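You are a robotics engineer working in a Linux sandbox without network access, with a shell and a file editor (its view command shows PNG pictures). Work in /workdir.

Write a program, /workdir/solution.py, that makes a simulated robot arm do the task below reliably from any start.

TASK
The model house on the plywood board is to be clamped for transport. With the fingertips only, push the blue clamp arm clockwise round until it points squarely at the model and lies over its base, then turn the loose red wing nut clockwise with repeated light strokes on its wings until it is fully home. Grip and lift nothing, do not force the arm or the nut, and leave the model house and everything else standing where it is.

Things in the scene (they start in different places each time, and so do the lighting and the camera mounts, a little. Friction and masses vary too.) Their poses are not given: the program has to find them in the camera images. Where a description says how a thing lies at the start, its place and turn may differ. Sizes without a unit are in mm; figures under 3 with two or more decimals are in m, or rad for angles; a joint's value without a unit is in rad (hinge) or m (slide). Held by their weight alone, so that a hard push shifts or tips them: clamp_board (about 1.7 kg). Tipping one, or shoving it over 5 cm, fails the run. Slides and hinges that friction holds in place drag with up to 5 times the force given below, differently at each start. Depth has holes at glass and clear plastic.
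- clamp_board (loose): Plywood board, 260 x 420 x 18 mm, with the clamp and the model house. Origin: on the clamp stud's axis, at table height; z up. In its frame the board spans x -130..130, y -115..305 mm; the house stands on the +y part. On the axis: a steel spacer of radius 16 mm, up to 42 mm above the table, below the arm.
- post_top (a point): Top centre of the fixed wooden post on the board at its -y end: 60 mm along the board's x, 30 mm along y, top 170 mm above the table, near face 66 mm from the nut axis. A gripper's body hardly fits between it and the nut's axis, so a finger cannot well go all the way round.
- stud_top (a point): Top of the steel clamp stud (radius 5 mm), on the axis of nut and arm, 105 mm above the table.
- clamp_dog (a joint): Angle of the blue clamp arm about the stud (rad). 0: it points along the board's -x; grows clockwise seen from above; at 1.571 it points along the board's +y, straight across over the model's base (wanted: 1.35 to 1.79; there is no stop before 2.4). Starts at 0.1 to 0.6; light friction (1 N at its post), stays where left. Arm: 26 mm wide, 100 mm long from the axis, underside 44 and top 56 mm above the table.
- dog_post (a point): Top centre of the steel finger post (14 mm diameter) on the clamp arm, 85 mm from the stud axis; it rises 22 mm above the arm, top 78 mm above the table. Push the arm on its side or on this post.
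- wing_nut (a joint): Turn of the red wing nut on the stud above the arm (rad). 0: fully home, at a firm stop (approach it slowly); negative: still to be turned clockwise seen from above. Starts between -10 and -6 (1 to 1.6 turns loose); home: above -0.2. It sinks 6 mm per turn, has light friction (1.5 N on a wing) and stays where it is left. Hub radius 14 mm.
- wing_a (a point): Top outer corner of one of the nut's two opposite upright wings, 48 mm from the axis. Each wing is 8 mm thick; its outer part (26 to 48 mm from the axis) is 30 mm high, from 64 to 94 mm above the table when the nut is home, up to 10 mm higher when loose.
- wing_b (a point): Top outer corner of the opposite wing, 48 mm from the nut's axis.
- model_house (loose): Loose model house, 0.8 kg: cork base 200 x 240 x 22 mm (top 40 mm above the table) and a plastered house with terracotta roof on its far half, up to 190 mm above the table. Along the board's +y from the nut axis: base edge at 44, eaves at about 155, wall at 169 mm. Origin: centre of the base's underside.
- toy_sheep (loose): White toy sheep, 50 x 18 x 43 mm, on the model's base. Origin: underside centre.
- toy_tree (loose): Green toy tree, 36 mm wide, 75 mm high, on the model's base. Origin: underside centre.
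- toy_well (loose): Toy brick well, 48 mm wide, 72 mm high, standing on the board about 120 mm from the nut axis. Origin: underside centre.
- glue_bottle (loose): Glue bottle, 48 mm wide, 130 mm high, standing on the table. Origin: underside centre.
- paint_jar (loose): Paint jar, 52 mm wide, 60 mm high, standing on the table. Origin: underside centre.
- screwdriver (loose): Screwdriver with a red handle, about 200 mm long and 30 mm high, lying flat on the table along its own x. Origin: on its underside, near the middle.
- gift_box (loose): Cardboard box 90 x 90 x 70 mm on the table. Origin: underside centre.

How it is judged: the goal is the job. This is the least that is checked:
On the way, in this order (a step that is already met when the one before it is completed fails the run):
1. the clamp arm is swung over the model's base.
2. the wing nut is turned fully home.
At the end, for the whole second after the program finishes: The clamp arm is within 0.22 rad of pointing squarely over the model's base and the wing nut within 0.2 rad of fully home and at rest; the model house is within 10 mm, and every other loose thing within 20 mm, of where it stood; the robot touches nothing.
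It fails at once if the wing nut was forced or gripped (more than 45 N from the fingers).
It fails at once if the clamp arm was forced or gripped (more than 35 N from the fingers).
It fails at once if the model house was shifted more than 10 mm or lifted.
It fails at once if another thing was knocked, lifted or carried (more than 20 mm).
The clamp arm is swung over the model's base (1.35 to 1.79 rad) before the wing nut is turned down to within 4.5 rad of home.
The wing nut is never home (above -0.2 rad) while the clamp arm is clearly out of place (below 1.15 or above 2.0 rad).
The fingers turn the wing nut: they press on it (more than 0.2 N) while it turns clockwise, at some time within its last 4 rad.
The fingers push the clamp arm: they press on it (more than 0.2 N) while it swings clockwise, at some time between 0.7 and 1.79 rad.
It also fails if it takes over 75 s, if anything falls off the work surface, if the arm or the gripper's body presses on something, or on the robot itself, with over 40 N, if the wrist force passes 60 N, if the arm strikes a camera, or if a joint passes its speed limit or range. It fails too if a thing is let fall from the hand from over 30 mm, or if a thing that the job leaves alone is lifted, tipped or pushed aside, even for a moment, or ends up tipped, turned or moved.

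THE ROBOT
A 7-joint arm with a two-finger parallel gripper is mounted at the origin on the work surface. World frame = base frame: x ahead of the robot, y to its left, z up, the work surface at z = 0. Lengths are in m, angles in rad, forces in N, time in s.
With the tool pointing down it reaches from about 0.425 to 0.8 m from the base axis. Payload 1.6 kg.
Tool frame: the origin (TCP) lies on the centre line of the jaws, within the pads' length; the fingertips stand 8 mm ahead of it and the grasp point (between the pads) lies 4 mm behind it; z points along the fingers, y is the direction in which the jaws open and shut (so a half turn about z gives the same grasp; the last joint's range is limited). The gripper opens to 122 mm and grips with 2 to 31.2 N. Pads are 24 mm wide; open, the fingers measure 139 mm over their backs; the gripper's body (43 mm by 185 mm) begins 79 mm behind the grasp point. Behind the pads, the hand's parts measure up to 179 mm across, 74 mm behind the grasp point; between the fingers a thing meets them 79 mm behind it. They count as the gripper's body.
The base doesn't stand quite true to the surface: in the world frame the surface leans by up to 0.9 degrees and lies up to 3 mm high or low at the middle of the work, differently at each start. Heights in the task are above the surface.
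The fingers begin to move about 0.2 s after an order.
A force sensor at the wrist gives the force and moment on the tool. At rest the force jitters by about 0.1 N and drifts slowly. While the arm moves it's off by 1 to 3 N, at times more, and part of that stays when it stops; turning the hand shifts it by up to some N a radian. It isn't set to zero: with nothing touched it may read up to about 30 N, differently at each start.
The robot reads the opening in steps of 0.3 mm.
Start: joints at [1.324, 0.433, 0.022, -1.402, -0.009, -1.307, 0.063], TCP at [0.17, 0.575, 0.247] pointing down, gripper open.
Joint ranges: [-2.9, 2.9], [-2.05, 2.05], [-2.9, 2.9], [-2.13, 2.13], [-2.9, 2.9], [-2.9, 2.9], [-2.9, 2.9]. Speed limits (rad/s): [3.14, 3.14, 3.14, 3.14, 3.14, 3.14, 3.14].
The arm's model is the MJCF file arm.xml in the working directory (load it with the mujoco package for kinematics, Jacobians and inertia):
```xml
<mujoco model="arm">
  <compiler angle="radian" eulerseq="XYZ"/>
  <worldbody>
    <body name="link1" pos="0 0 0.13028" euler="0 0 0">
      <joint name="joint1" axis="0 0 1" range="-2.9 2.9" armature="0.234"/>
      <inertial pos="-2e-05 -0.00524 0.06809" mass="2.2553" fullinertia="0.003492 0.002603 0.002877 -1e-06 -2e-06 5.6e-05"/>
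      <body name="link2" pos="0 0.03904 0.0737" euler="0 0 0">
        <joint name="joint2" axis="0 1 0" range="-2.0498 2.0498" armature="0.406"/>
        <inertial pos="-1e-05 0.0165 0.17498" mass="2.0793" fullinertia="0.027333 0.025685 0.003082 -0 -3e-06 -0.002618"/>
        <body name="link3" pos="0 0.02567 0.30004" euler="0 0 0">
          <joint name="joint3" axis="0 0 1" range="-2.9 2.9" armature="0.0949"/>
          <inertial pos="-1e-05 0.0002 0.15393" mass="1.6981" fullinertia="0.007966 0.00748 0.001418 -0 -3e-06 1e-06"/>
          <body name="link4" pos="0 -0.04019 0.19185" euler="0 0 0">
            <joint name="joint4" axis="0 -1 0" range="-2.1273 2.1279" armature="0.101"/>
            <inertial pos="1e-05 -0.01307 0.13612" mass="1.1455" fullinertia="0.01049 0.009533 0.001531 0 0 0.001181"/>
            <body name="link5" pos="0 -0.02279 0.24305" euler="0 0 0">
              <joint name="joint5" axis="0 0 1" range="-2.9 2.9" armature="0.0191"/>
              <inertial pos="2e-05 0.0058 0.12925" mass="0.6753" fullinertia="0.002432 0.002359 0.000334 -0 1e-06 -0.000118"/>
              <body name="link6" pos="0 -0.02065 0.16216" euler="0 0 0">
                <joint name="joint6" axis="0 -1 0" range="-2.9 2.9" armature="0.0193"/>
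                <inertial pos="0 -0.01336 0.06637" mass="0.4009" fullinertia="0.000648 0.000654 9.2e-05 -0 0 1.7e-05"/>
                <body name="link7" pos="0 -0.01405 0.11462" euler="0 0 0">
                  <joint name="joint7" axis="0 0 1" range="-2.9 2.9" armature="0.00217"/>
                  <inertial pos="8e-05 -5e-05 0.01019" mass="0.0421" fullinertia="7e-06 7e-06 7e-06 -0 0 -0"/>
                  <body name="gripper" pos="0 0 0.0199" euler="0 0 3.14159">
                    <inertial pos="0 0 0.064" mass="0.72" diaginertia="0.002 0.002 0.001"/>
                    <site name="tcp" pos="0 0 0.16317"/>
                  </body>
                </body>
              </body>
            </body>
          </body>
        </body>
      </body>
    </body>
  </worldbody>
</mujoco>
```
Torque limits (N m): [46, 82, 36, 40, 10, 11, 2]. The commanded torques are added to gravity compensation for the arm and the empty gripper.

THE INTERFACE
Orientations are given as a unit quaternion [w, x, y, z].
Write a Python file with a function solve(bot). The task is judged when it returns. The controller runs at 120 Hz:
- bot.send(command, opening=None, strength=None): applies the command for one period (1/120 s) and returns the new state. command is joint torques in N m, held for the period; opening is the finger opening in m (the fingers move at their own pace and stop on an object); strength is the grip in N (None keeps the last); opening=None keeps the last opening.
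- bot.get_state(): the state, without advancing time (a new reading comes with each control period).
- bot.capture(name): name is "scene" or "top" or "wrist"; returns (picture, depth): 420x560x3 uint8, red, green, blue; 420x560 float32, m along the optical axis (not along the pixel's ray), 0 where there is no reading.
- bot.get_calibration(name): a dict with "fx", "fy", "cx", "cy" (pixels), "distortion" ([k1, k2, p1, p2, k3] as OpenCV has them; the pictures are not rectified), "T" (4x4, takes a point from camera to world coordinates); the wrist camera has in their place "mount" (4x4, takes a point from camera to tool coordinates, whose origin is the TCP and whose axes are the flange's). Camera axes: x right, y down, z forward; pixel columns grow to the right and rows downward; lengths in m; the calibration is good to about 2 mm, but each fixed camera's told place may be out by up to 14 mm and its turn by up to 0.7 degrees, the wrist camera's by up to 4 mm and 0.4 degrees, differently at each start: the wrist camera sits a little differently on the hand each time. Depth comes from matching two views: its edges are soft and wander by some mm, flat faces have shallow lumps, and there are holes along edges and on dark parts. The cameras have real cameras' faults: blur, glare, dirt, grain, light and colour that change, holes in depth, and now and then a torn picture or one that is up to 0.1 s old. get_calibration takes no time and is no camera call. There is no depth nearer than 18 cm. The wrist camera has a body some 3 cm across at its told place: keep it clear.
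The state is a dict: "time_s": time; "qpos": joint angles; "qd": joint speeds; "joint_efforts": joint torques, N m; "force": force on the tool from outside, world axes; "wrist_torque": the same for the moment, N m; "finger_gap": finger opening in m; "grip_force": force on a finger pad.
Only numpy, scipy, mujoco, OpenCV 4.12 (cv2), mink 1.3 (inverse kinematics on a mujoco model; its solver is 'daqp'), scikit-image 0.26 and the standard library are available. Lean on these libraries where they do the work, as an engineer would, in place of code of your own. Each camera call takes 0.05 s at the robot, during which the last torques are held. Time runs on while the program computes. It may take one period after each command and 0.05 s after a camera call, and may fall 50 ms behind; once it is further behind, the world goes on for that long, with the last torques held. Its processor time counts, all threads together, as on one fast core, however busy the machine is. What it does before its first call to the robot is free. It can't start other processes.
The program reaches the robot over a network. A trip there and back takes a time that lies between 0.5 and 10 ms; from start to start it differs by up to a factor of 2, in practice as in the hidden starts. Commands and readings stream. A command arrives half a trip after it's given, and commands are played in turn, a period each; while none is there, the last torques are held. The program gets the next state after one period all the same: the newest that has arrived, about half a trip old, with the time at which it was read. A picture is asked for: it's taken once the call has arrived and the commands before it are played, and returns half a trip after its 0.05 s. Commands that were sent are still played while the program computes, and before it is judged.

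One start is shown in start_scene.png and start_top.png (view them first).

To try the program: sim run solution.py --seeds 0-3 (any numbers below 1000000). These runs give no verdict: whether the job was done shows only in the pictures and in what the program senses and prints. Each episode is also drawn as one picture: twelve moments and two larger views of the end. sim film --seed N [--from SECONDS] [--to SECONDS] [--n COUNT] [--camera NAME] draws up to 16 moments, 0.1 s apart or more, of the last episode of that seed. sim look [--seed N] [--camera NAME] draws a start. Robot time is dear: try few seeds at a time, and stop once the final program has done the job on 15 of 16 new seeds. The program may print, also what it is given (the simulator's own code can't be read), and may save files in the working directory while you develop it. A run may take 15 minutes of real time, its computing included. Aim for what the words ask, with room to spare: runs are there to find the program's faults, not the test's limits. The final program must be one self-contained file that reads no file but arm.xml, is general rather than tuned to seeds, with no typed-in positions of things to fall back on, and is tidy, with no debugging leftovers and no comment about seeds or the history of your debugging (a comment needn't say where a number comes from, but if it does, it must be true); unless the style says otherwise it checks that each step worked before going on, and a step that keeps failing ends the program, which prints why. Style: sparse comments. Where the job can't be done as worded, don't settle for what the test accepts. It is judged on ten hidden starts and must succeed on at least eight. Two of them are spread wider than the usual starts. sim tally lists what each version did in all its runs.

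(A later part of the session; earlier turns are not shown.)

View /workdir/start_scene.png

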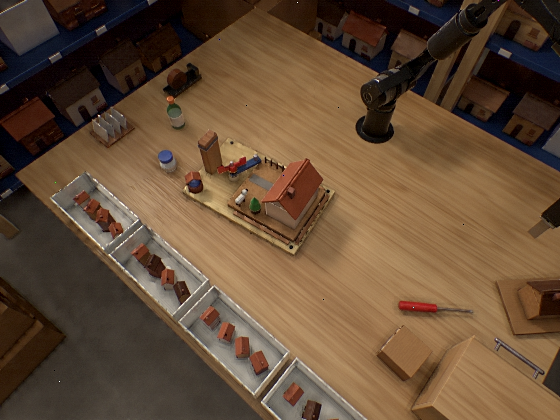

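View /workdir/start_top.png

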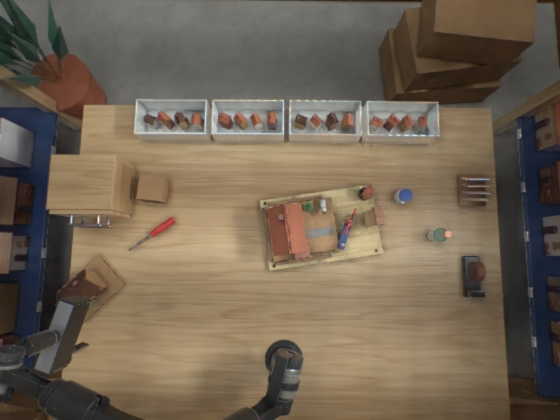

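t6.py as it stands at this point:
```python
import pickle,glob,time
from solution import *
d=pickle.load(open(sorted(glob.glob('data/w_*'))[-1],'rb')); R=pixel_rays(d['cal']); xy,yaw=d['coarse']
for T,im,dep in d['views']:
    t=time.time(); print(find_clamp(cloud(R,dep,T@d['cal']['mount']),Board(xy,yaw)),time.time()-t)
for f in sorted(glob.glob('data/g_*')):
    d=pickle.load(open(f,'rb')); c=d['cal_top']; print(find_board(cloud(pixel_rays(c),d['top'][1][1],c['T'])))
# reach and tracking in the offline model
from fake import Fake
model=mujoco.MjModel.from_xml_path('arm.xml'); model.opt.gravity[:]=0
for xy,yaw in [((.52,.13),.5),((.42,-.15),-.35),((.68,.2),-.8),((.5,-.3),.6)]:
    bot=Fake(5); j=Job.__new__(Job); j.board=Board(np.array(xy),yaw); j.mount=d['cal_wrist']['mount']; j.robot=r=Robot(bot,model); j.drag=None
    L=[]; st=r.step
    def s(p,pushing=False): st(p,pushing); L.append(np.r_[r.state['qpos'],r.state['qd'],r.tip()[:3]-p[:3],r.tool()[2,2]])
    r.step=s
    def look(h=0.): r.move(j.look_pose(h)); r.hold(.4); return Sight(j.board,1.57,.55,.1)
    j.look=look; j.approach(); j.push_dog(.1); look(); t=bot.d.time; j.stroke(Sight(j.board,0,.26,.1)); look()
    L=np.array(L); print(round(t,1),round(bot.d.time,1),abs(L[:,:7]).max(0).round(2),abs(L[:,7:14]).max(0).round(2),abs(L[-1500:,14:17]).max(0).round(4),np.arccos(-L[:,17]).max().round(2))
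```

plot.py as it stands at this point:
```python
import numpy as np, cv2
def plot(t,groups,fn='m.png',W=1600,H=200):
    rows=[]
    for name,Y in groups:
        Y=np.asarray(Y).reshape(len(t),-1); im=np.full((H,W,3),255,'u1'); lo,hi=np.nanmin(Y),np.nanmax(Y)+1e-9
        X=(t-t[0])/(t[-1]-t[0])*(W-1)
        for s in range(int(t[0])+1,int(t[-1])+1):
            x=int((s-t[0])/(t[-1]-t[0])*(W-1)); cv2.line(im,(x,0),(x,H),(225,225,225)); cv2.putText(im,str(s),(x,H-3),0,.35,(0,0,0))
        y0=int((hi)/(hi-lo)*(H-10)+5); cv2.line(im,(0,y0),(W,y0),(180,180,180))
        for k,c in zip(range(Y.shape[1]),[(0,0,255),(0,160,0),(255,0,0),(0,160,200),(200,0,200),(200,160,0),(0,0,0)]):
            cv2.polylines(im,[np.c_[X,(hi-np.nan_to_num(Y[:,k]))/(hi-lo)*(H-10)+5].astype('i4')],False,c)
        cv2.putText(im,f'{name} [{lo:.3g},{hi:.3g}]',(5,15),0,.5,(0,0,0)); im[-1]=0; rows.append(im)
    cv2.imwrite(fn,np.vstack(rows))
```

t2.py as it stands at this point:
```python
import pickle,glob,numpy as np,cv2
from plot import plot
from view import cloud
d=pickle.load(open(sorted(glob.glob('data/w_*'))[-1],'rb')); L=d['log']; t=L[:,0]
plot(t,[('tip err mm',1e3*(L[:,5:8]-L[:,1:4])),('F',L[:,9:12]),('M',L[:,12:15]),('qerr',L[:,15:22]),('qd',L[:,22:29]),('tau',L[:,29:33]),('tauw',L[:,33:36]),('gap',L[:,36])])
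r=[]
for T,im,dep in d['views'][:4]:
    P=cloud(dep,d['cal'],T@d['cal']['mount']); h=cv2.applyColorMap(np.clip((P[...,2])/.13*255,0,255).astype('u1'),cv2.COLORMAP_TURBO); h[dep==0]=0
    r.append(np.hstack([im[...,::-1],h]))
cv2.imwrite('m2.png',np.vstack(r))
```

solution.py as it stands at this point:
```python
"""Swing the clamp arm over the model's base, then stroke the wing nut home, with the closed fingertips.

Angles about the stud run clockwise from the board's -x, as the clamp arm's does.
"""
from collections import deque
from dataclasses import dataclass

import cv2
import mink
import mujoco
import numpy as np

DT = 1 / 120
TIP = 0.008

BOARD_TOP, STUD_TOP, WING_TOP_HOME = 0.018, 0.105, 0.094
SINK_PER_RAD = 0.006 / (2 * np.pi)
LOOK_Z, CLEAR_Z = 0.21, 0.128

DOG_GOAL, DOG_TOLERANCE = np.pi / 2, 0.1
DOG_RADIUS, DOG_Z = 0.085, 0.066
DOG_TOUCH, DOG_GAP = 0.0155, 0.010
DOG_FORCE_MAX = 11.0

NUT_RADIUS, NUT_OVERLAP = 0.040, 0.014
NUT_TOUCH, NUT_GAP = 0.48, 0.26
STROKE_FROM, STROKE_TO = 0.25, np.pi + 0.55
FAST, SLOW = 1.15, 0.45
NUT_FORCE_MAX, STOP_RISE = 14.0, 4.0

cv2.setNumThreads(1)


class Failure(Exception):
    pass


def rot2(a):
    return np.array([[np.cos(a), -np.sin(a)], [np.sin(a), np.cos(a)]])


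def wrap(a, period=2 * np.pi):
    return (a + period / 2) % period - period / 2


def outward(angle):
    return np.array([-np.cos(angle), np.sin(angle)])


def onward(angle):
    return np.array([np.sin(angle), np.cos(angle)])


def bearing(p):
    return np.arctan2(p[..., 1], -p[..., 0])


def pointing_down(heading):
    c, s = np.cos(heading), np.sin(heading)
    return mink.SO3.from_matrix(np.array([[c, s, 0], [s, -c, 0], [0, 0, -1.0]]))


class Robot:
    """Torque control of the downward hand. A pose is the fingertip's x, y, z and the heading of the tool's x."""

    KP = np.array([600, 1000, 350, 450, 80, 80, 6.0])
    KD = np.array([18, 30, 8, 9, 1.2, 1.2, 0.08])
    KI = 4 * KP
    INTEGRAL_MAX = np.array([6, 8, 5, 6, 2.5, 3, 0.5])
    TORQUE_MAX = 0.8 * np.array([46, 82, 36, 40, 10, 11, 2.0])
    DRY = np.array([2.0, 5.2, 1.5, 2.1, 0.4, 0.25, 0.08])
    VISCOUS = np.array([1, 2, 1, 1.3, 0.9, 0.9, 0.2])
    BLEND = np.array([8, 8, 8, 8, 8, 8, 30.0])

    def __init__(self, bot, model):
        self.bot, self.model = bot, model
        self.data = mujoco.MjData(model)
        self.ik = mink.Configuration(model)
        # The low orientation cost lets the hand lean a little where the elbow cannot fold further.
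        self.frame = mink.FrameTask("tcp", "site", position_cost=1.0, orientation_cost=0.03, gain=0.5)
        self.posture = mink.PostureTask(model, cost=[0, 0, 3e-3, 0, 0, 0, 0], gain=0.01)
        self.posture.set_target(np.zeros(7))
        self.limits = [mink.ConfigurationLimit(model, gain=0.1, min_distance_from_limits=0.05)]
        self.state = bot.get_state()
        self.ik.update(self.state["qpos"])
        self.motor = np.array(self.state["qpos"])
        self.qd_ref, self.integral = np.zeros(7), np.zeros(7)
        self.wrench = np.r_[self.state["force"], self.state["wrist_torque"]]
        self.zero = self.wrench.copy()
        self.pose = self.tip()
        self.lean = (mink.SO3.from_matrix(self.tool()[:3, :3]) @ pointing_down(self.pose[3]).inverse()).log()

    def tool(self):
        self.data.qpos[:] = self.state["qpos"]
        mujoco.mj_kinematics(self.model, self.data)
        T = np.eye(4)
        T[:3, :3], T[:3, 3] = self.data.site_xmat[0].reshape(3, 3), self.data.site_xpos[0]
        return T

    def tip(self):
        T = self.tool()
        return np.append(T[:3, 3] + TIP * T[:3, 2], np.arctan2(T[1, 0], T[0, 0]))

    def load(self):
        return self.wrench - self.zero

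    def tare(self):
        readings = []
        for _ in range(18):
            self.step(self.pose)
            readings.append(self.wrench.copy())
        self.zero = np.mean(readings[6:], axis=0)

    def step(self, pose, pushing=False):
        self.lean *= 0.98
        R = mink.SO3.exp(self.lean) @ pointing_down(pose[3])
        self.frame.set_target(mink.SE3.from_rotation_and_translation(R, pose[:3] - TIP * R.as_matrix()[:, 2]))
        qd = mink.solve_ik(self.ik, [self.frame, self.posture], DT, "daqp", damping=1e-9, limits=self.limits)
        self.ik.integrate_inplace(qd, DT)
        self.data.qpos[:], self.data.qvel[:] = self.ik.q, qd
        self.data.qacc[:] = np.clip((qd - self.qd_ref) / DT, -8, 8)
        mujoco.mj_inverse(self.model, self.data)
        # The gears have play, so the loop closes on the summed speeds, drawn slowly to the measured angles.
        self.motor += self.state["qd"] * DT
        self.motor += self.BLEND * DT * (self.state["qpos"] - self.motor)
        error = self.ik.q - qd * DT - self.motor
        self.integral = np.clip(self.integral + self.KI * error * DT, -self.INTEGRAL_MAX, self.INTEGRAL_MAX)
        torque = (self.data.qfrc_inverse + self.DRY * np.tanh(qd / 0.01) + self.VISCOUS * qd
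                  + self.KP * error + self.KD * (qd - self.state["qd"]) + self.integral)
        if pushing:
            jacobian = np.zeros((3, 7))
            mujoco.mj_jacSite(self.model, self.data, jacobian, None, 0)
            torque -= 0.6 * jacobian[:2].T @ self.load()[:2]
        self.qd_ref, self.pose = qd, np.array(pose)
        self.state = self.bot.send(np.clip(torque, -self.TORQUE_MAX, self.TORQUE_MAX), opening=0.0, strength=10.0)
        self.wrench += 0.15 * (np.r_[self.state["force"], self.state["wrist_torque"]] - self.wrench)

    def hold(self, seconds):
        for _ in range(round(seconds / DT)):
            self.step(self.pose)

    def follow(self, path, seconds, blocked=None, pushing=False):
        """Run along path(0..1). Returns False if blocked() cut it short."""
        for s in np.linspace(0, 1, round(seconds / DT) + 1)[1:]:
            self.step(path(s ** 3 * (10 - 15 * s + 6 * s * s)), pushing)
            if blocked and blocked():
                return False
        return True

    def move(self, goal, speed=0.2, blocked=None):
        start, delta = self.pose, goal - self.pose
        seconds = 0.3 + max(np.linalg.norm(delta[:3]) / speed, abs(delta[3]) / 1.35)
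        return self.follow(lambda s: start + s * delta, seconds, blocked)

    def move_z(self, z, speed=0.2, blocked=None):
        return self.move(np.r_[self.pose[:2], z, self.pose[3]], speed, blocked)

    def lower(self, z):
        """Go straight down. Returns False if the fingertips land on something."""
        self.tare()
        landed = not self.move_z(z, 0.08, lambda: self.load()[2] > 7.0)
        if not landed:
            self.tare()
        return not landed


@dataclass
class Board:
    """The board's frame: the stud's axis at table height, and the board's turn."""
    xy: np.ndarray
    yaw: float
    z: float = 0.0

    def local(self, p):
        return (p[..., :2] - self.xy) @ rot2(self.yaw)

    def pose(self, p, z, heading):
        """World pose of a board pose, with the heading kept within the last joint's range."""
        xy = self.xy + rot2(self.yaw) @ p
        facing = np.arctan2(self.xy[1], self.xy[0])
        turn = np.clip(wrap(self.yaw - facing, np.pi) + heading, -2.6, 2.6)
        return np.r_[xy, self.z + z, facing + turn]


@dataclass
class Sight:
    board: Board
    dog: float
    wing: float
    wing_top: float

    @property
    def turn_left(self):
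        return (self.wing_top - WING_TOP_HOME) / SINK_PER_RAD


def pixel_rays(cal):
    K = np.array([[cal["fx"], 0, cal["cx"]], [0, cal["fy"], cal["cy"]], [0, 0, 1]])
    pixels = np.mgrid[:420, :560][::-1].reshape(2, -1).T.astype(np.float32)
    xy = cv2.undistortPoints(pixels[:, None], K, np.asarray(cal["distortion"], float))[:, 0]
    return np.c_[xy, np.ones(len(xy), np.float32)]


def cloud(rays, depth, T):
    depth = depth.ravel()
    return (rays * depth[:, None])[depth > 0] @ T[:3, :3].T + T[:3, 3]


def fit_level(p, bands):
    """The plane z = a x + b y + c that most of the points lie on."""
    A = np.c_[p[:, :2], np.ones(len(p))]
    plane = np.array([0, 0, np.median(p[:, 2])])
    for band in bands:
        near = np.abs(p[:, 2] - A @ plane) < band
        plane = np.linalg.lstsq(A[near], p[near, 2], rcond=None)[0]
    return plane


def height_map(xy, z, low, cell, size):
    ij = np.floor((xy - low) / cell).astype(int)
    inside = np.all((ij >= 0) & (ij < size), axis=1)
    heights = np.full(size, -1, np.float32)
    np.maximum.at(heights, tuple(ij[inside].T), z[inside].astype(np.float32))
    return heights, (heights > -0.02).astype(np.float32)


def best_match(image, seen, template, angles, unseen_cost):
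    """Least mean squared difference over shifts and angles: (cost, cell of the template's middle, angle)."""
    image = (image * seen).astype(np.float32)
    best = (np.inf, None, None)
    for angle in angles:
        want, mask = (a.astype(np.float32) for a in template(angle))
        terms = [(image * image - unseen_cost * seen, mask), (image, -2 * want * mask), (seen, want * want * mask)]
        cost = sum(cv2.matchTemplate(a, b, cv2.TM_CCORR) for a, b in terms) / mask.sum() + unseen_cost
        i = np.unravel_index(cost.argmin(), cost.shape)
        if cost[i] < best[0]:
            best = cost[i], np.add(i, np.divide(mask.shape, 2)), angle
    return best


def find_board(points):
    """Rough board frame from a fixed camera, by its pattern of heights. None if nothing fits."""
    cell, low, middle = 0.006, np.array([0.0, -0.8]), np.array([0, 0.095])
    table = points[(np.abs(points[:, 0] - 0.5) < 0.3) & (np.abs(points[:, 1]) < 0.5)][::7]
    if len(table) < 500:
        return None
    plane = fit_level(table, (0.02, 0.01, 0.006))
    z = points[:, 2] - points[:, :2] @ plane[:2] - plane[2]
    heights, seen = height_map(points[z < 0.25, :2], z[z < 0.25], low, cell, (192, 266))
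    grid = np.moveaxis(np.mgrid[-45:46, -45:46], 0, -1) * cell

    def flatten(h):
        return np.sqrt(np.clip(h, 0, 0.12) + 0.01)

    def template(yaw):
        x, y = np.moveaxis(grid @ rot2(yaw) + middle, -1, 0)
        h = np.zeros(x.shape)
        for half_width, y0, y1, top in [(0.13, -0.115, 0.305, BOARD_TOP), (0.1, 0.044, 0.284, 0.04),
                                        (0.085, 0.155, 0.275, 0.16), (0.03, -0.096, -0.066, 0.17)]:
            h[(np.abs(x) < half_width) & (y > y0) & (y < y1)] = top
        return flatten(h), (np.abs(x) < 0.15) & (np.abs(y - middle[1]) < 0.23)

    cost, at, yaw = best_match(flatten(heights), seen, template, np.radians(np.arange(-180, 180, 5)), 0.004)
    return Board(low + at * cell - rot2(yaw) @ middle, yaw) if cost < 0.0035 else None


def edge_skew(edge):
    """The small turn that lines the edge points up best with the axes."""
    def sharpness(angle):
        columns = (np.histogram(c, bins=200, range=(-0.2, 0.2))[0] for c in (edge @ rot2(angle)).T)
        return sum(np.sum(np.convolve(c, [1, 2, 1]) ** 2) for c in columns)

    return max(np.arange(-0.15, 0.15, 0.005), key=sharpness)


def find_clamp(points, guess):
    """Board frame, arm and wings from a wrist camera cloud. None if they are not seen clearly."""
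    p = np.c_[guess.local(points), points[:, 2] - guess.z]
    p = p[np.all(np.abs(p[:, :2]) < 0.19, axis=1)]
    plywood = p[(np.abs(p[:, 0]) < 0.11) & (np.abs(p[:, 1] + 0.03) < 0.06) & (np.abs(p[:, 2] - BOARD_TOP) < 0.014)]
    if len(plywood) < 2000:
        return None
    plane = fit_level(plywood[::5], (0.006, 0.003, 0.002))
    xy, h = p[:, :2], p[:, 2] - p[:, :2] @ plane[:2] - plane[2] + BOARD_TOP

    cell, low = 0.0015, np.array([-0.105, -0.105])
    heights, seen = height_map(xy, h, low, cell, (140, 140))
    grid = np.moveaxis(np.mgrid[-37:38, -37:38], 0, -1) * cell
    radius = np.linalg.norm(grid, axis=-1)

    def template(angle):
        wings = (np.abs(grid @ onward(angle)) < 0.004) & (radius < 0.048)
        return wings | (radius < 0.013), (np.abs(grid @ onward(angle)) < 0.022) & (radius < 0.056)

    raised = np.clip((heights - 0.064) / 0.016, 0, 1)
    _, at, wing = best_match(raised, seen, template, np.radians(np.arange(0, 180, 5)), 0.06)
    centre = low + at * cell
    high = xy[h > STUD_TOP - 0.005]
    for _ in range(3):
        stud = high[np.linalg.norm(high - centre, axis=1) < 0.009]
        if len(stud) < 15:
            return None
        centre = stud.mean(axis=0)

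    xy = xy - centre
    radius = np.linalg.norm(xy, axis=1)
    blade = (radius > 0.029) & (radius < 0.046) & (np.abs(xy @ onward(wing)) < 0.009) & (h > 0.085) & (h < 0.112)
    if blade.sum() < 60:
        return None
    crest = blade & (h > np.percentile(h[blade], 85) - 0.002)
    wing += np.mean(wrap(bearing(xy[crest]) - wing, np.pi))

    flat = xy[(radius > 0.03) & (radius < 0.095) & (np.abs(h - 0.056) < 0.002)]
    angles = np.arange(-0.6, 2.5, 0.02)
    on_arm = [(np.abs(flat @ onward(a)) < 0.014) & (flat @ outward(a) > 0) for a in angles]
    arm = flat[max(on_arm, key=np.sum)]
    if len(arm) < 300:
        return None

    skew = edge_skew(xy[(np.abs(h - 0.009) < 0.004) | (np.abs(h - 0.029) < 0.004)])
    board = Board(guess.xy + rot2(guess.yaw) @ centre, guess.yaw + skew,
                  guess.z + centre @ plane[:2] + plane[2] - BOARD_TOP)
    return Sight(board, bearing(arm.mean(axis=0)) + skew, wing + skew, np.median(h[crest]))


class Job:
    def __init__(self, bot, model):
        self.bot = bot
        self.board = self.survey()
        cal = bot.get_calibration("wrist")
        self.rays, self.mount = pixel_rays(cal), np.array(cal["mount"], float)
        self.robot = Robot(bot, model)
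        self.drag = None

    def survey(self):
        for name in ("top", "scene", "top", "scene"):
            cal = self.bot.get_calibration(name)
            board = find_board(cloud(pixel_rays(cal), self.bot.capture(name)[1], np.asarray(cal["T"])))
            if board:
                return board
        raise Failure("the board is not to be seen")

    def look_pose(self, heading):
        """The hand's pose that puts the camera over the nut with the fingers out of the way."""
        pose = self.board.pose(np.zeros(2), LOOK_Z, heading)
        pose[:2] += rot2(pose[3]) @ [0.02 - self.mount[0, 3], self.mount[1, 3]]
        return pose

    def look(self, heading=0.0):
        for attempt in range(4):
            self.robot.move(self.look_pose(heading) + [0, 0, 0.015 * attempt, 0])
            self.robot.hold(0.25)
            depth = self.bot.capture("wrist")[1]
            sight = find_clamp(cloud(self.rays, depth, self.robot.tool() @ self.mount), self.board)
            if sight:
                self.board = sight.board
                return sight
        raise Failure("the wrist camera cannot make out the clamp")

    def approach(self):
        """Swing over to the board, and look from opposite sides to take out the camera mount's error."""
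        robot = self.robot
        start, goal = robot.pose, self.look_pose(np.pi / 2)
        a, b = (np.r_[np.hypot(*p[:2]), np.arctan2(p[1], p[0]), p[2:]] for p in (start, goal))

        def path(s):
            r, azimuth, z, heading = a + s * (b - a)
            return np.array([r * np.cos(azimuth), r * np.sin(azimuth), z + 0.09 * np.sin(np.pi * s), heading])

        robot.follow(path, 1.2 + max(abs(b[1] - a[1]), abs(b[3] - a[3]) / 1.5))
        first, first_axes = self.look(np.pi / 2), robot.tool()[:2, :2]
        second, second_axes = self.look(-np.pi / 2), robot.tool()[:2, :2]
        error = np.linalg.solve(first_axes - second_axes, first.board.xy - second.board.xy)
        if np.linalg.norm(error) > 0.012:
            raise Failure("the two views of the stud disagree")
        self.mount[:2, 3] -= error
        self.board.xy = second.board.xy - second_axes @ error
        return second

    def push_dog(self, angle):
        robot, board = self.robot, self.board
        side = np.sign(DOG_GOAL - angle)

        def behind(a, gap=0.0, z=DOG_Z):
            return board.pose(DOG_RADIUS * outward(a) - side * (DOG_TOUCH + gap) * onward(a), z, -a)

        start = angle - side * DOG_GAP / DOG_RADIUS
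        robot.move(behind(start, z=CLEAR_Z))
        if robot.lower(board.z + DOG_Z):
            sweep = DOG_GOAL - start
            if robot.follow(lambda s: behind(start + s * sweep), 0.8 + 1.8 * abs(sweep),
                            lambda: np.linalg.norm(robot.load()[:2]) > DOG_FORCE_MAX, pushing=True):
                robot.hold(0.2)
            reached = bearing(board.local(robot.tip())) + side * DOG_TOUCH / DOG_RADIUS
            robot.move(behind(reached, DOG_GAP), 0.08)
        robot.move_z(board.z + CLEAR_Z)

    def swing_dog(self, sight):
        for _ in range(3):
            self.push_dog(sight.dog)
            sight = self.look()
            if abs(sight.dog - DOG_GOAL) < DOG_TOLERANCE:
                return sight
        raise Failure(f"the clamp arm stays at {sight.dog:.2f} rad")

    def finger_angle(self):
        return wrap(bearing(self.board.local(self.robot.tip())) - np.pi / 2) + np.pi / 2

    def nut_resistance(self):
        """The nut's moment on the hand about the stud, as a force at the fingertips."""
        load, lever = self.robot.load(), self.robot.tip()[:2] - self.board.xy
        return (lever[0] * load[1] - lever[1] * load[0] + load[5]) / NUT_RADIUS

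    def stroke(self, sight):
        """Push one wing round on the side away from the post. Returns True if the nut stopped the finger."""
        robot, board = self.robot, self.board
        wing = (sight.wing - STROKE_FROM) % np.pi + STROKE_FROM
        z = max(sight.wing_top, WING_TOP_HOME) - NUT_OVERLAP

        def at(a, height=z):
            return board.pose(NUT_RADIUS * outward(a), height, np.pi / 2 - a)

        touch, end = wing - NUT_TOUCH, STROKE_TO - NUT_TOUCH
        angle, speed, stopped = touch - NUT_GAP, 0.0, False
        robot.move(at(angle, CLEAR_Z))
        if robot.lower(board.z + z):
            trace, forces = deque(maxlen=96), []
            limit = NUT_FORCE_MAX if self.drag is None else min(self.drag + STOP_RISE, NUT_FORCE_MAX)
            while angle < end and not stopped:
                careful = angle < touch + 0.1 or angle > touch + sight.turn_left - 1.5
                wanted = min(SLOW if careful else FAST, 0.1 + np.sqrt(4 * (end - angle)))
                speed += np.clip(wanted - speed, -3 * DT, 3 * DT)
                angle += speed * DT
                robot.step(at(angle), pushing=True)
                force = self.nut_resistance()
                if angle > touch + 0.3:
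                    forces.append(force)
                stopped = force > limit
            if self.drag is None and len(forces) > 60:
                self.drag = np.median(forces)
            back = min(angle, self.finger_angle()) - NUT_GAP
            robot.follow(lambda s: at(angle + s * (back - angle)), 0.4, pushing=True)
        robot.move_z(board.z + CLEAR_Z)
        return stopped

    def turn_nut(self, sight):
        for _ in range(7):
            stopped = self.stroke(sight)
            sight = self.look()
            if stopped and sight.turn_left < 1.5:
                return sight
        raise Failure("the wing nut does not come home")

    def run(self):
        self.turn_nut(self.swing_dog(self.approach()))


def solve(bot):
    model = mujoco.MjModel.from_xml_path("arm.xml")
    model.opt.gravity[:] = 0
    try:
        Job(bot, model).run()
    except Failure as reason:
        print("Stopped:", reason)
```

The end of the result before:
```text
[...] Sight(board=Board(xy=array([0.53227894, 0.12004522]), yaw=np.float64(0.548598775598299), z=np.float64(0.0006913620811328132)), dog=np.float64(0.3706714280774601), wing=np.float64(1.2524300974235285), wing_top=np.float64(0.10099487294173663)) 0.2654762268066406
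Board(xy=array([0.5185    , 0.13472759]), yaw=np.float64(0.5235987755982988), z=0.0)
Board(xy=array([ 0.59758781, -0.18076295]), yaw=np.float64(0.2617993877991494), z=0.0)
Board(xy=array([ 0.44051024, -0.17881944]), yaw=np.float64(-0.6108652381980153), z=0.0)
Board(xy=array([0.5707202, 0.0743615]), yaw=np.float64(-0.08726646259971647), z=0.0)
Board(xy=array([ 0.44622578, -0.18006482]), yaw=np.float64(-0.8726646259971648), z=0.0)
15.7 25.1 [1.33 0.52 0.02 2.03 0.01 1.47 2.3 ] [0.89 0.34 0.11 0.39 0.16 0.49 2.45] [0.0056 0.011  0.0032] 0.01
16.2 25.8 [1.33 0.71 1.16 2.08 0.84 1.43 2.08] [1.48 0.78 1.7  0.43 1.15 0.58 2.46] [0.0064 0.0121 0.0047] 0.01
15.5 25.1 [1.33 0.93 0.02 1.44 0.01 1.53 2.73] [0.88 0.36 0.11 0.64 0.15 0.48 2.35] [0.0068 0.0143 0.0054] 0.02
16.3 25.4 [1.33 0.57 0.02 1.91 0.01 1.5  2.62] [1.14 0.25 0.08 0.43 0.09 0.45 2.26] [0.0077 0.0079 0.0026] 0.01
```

```bash
cd /workdir; sed -i 's/cost=\[0, 0, 3e-3, 0/cost=[0, 0, 0.5, 0/' solution.py; python t6.py | tail -4
cat > t7.py <<'E'
import pickle,glob,sys,numpy as np
from plot import plot
f=sys.argv[1] if len(sys.argv)>1 else sorted(glob.glob('data/r_*'))[-1]
d=pickle.load(open(f,'rb')); L=np.array(d['log']); t=L[:,0]; N=np.array(d['nut'])
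G=[('tip err mm',1e3*(L[:,5:8]-L[:,1:4])),('z',L[:,7]),('F',L[:,9:12]),('load',L[:,15:18]),('Mz',L[:,14])]
if len(N):
    i=np.arange(len(N))/120
    plot(i,[('res',N[:,1]),('ang',N[:,2:4]),('lag',N[:,3]-N[:,2]),('r',N[:,4])],'m2.png',H=230)
plot(t,G)
E
cat solution.py devtail.py > dev.py; sim run dev.py --seeds 1-1; python t7.py
```

View /workdir/m.png

View /workdir/m2.png

```text
15.6 25.2 [1.33 0.52 0.02 2.03 0.01 1.47 2.3 ] [0.89 0.32 0.08 0.39 0.09 0.5  2.45] [0.0044 0.0112 0.0042] 0.01
16.3 25.8 [1.33 0.43 0.02 2.08 0.06 1.43 2.03] [1.1  0.35 0.09 0.43 0.16 0.48 2.46] [0.0079 0.0068 0.0048] 0.24
15.5 25.0 [1.33 0.93 0.02 1.44 0.01 1.53 2.73] [0.88 0.36 0.1  0.64 0.17 0.48 2.35] [0.005  0.0139 0.0049] 0.02
16.3 25.4 [1.33 0.57 0.02 1.91 0.01 1.5  2.62] [1.14 0.25 0.11 0.43 0.08 0.45 2.26] [0.0081 0.0082 0.0027] 0.01
seed 1: ran (44.69 s, 0.21 s of it while the program computed)
  peaks (forces smoothed over 0.04 s; joint_speed as a share of its limit): {'wrist_N': 8.45, 'joint_speed': 0.76}
  printed:
      3.0 look xy [529.1 116.8] yaw 0.544 z 0.9 dog 0.358 wing 1.261 left 7.38
      5.9 look xy [531.2 120.8] yaw 0.554 z 0.8 dog 0.365 wing 1.266 left 7.62
     14.8 look xy [529.9 118. ] yaw 0.544 z 0.8 dog 1.557 wing 1.261 left 7.38
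          stroke False drag 2.4 max 4.3 end 3.71 r 39..41
     22.6 look xy [530.1 118.6] yaw 0.554 z 0.8 dog 1.552 wing 0.575 left 5.00
          stroke False drag 2.4 max 1.7 end 3.73 r 39..45
     31.6 look xy [530.2 118.8] yaw 0.549 z 0.8 dog 1.543 wing 0.581 left 1.69
          stroke True drag 2.4 max 6.5 end 3.23 r 39..42
     43.3 look xy [530.8 117.5] yaw 0.544 z 0.8 dog 1.537 wing 3.137 left -0.67
    data/r_1799217737981903729.pkl
seed 1 drawn, picture: /workdir/pics/film_7_1.png
1 run
```

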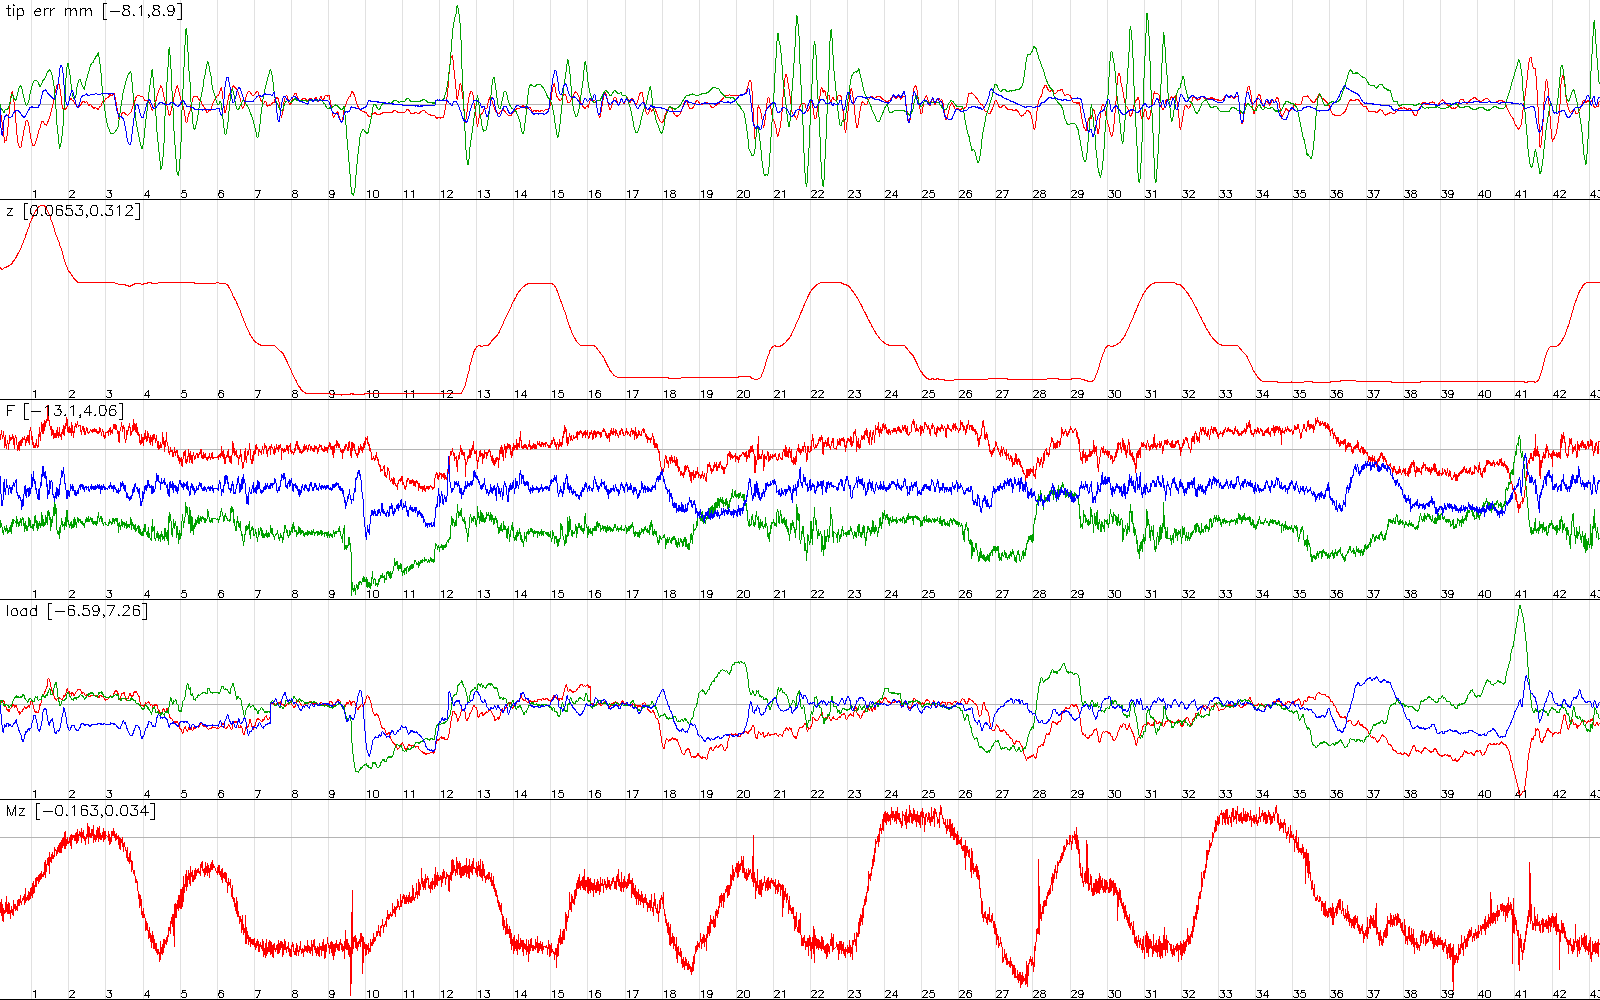

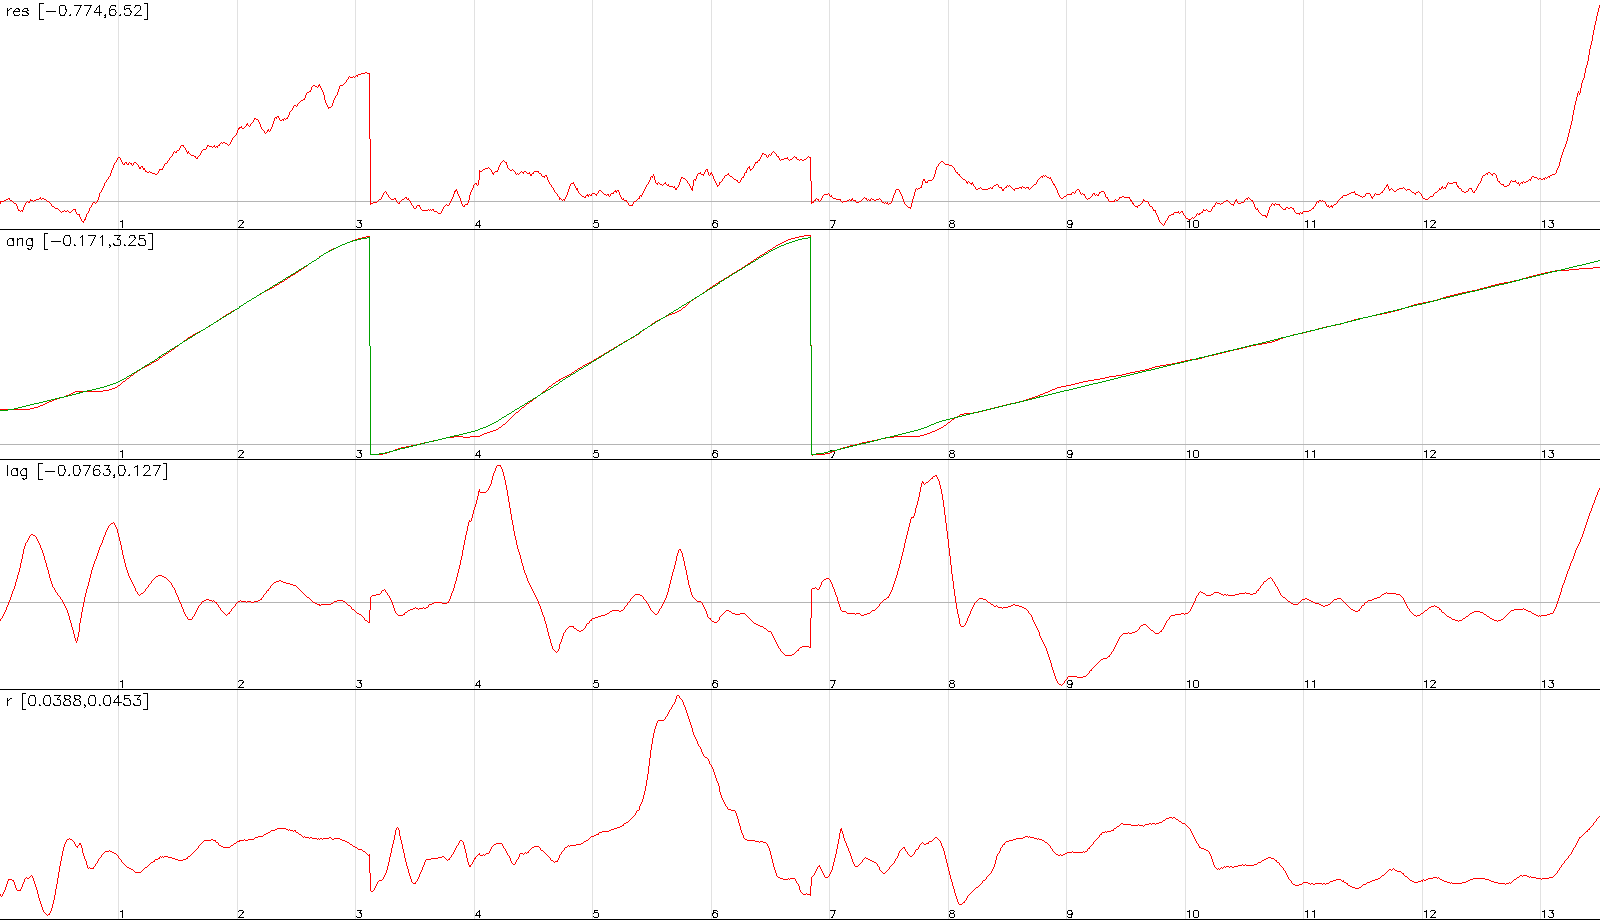

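View /workdir/pics/film_7_1.png

```bash
cd /workdir; cat > t8.py <<'E'
import pickle,glob,sys,numpy as np,cv2
from scipy.ndimage import gaussian_filter1d as gf
f=sys.argv[1] if len(sys.argv)>1 else sorted(glob.glob('data/r_*'))[-1]
d=pickle.load(open(f,'rb')); L=np.array(d['log']); t=L[:,0]; W=gf(L[:,9:15],6,axis=0); ok=(t>2.5)&(L[:,3]>.11); h=L[:,8]
o=[]
for j in (0,1,2,5):
    im=np.full((400,700,3),255,'u1'); x,y=h[ok],W[ok,j]
    for a,b,c in zip(x,y,t[ok]): cv2.circle(im,(int((a-x.min())/np.ptp(x)*699),int((y.max()-b)/np.ptp(y)*399)),1,(255-int(c/t[-1]*255),0,int(c/t[-1]*255)))
    cv2.putText(im,f'{j} x[{x.min():.2f},{x.max():.2f}] y[{y.min():.3g},{y.max():.3g}]',(2,12),0,.5,(0,0,0)); im[-1]=0; o.append(im)
cv2.imwrite('m.png',np.vstack([np.hstack(o[:2]),np.hstack(o[2:])]))
E
python t8.py
```

View /workdir/m.png

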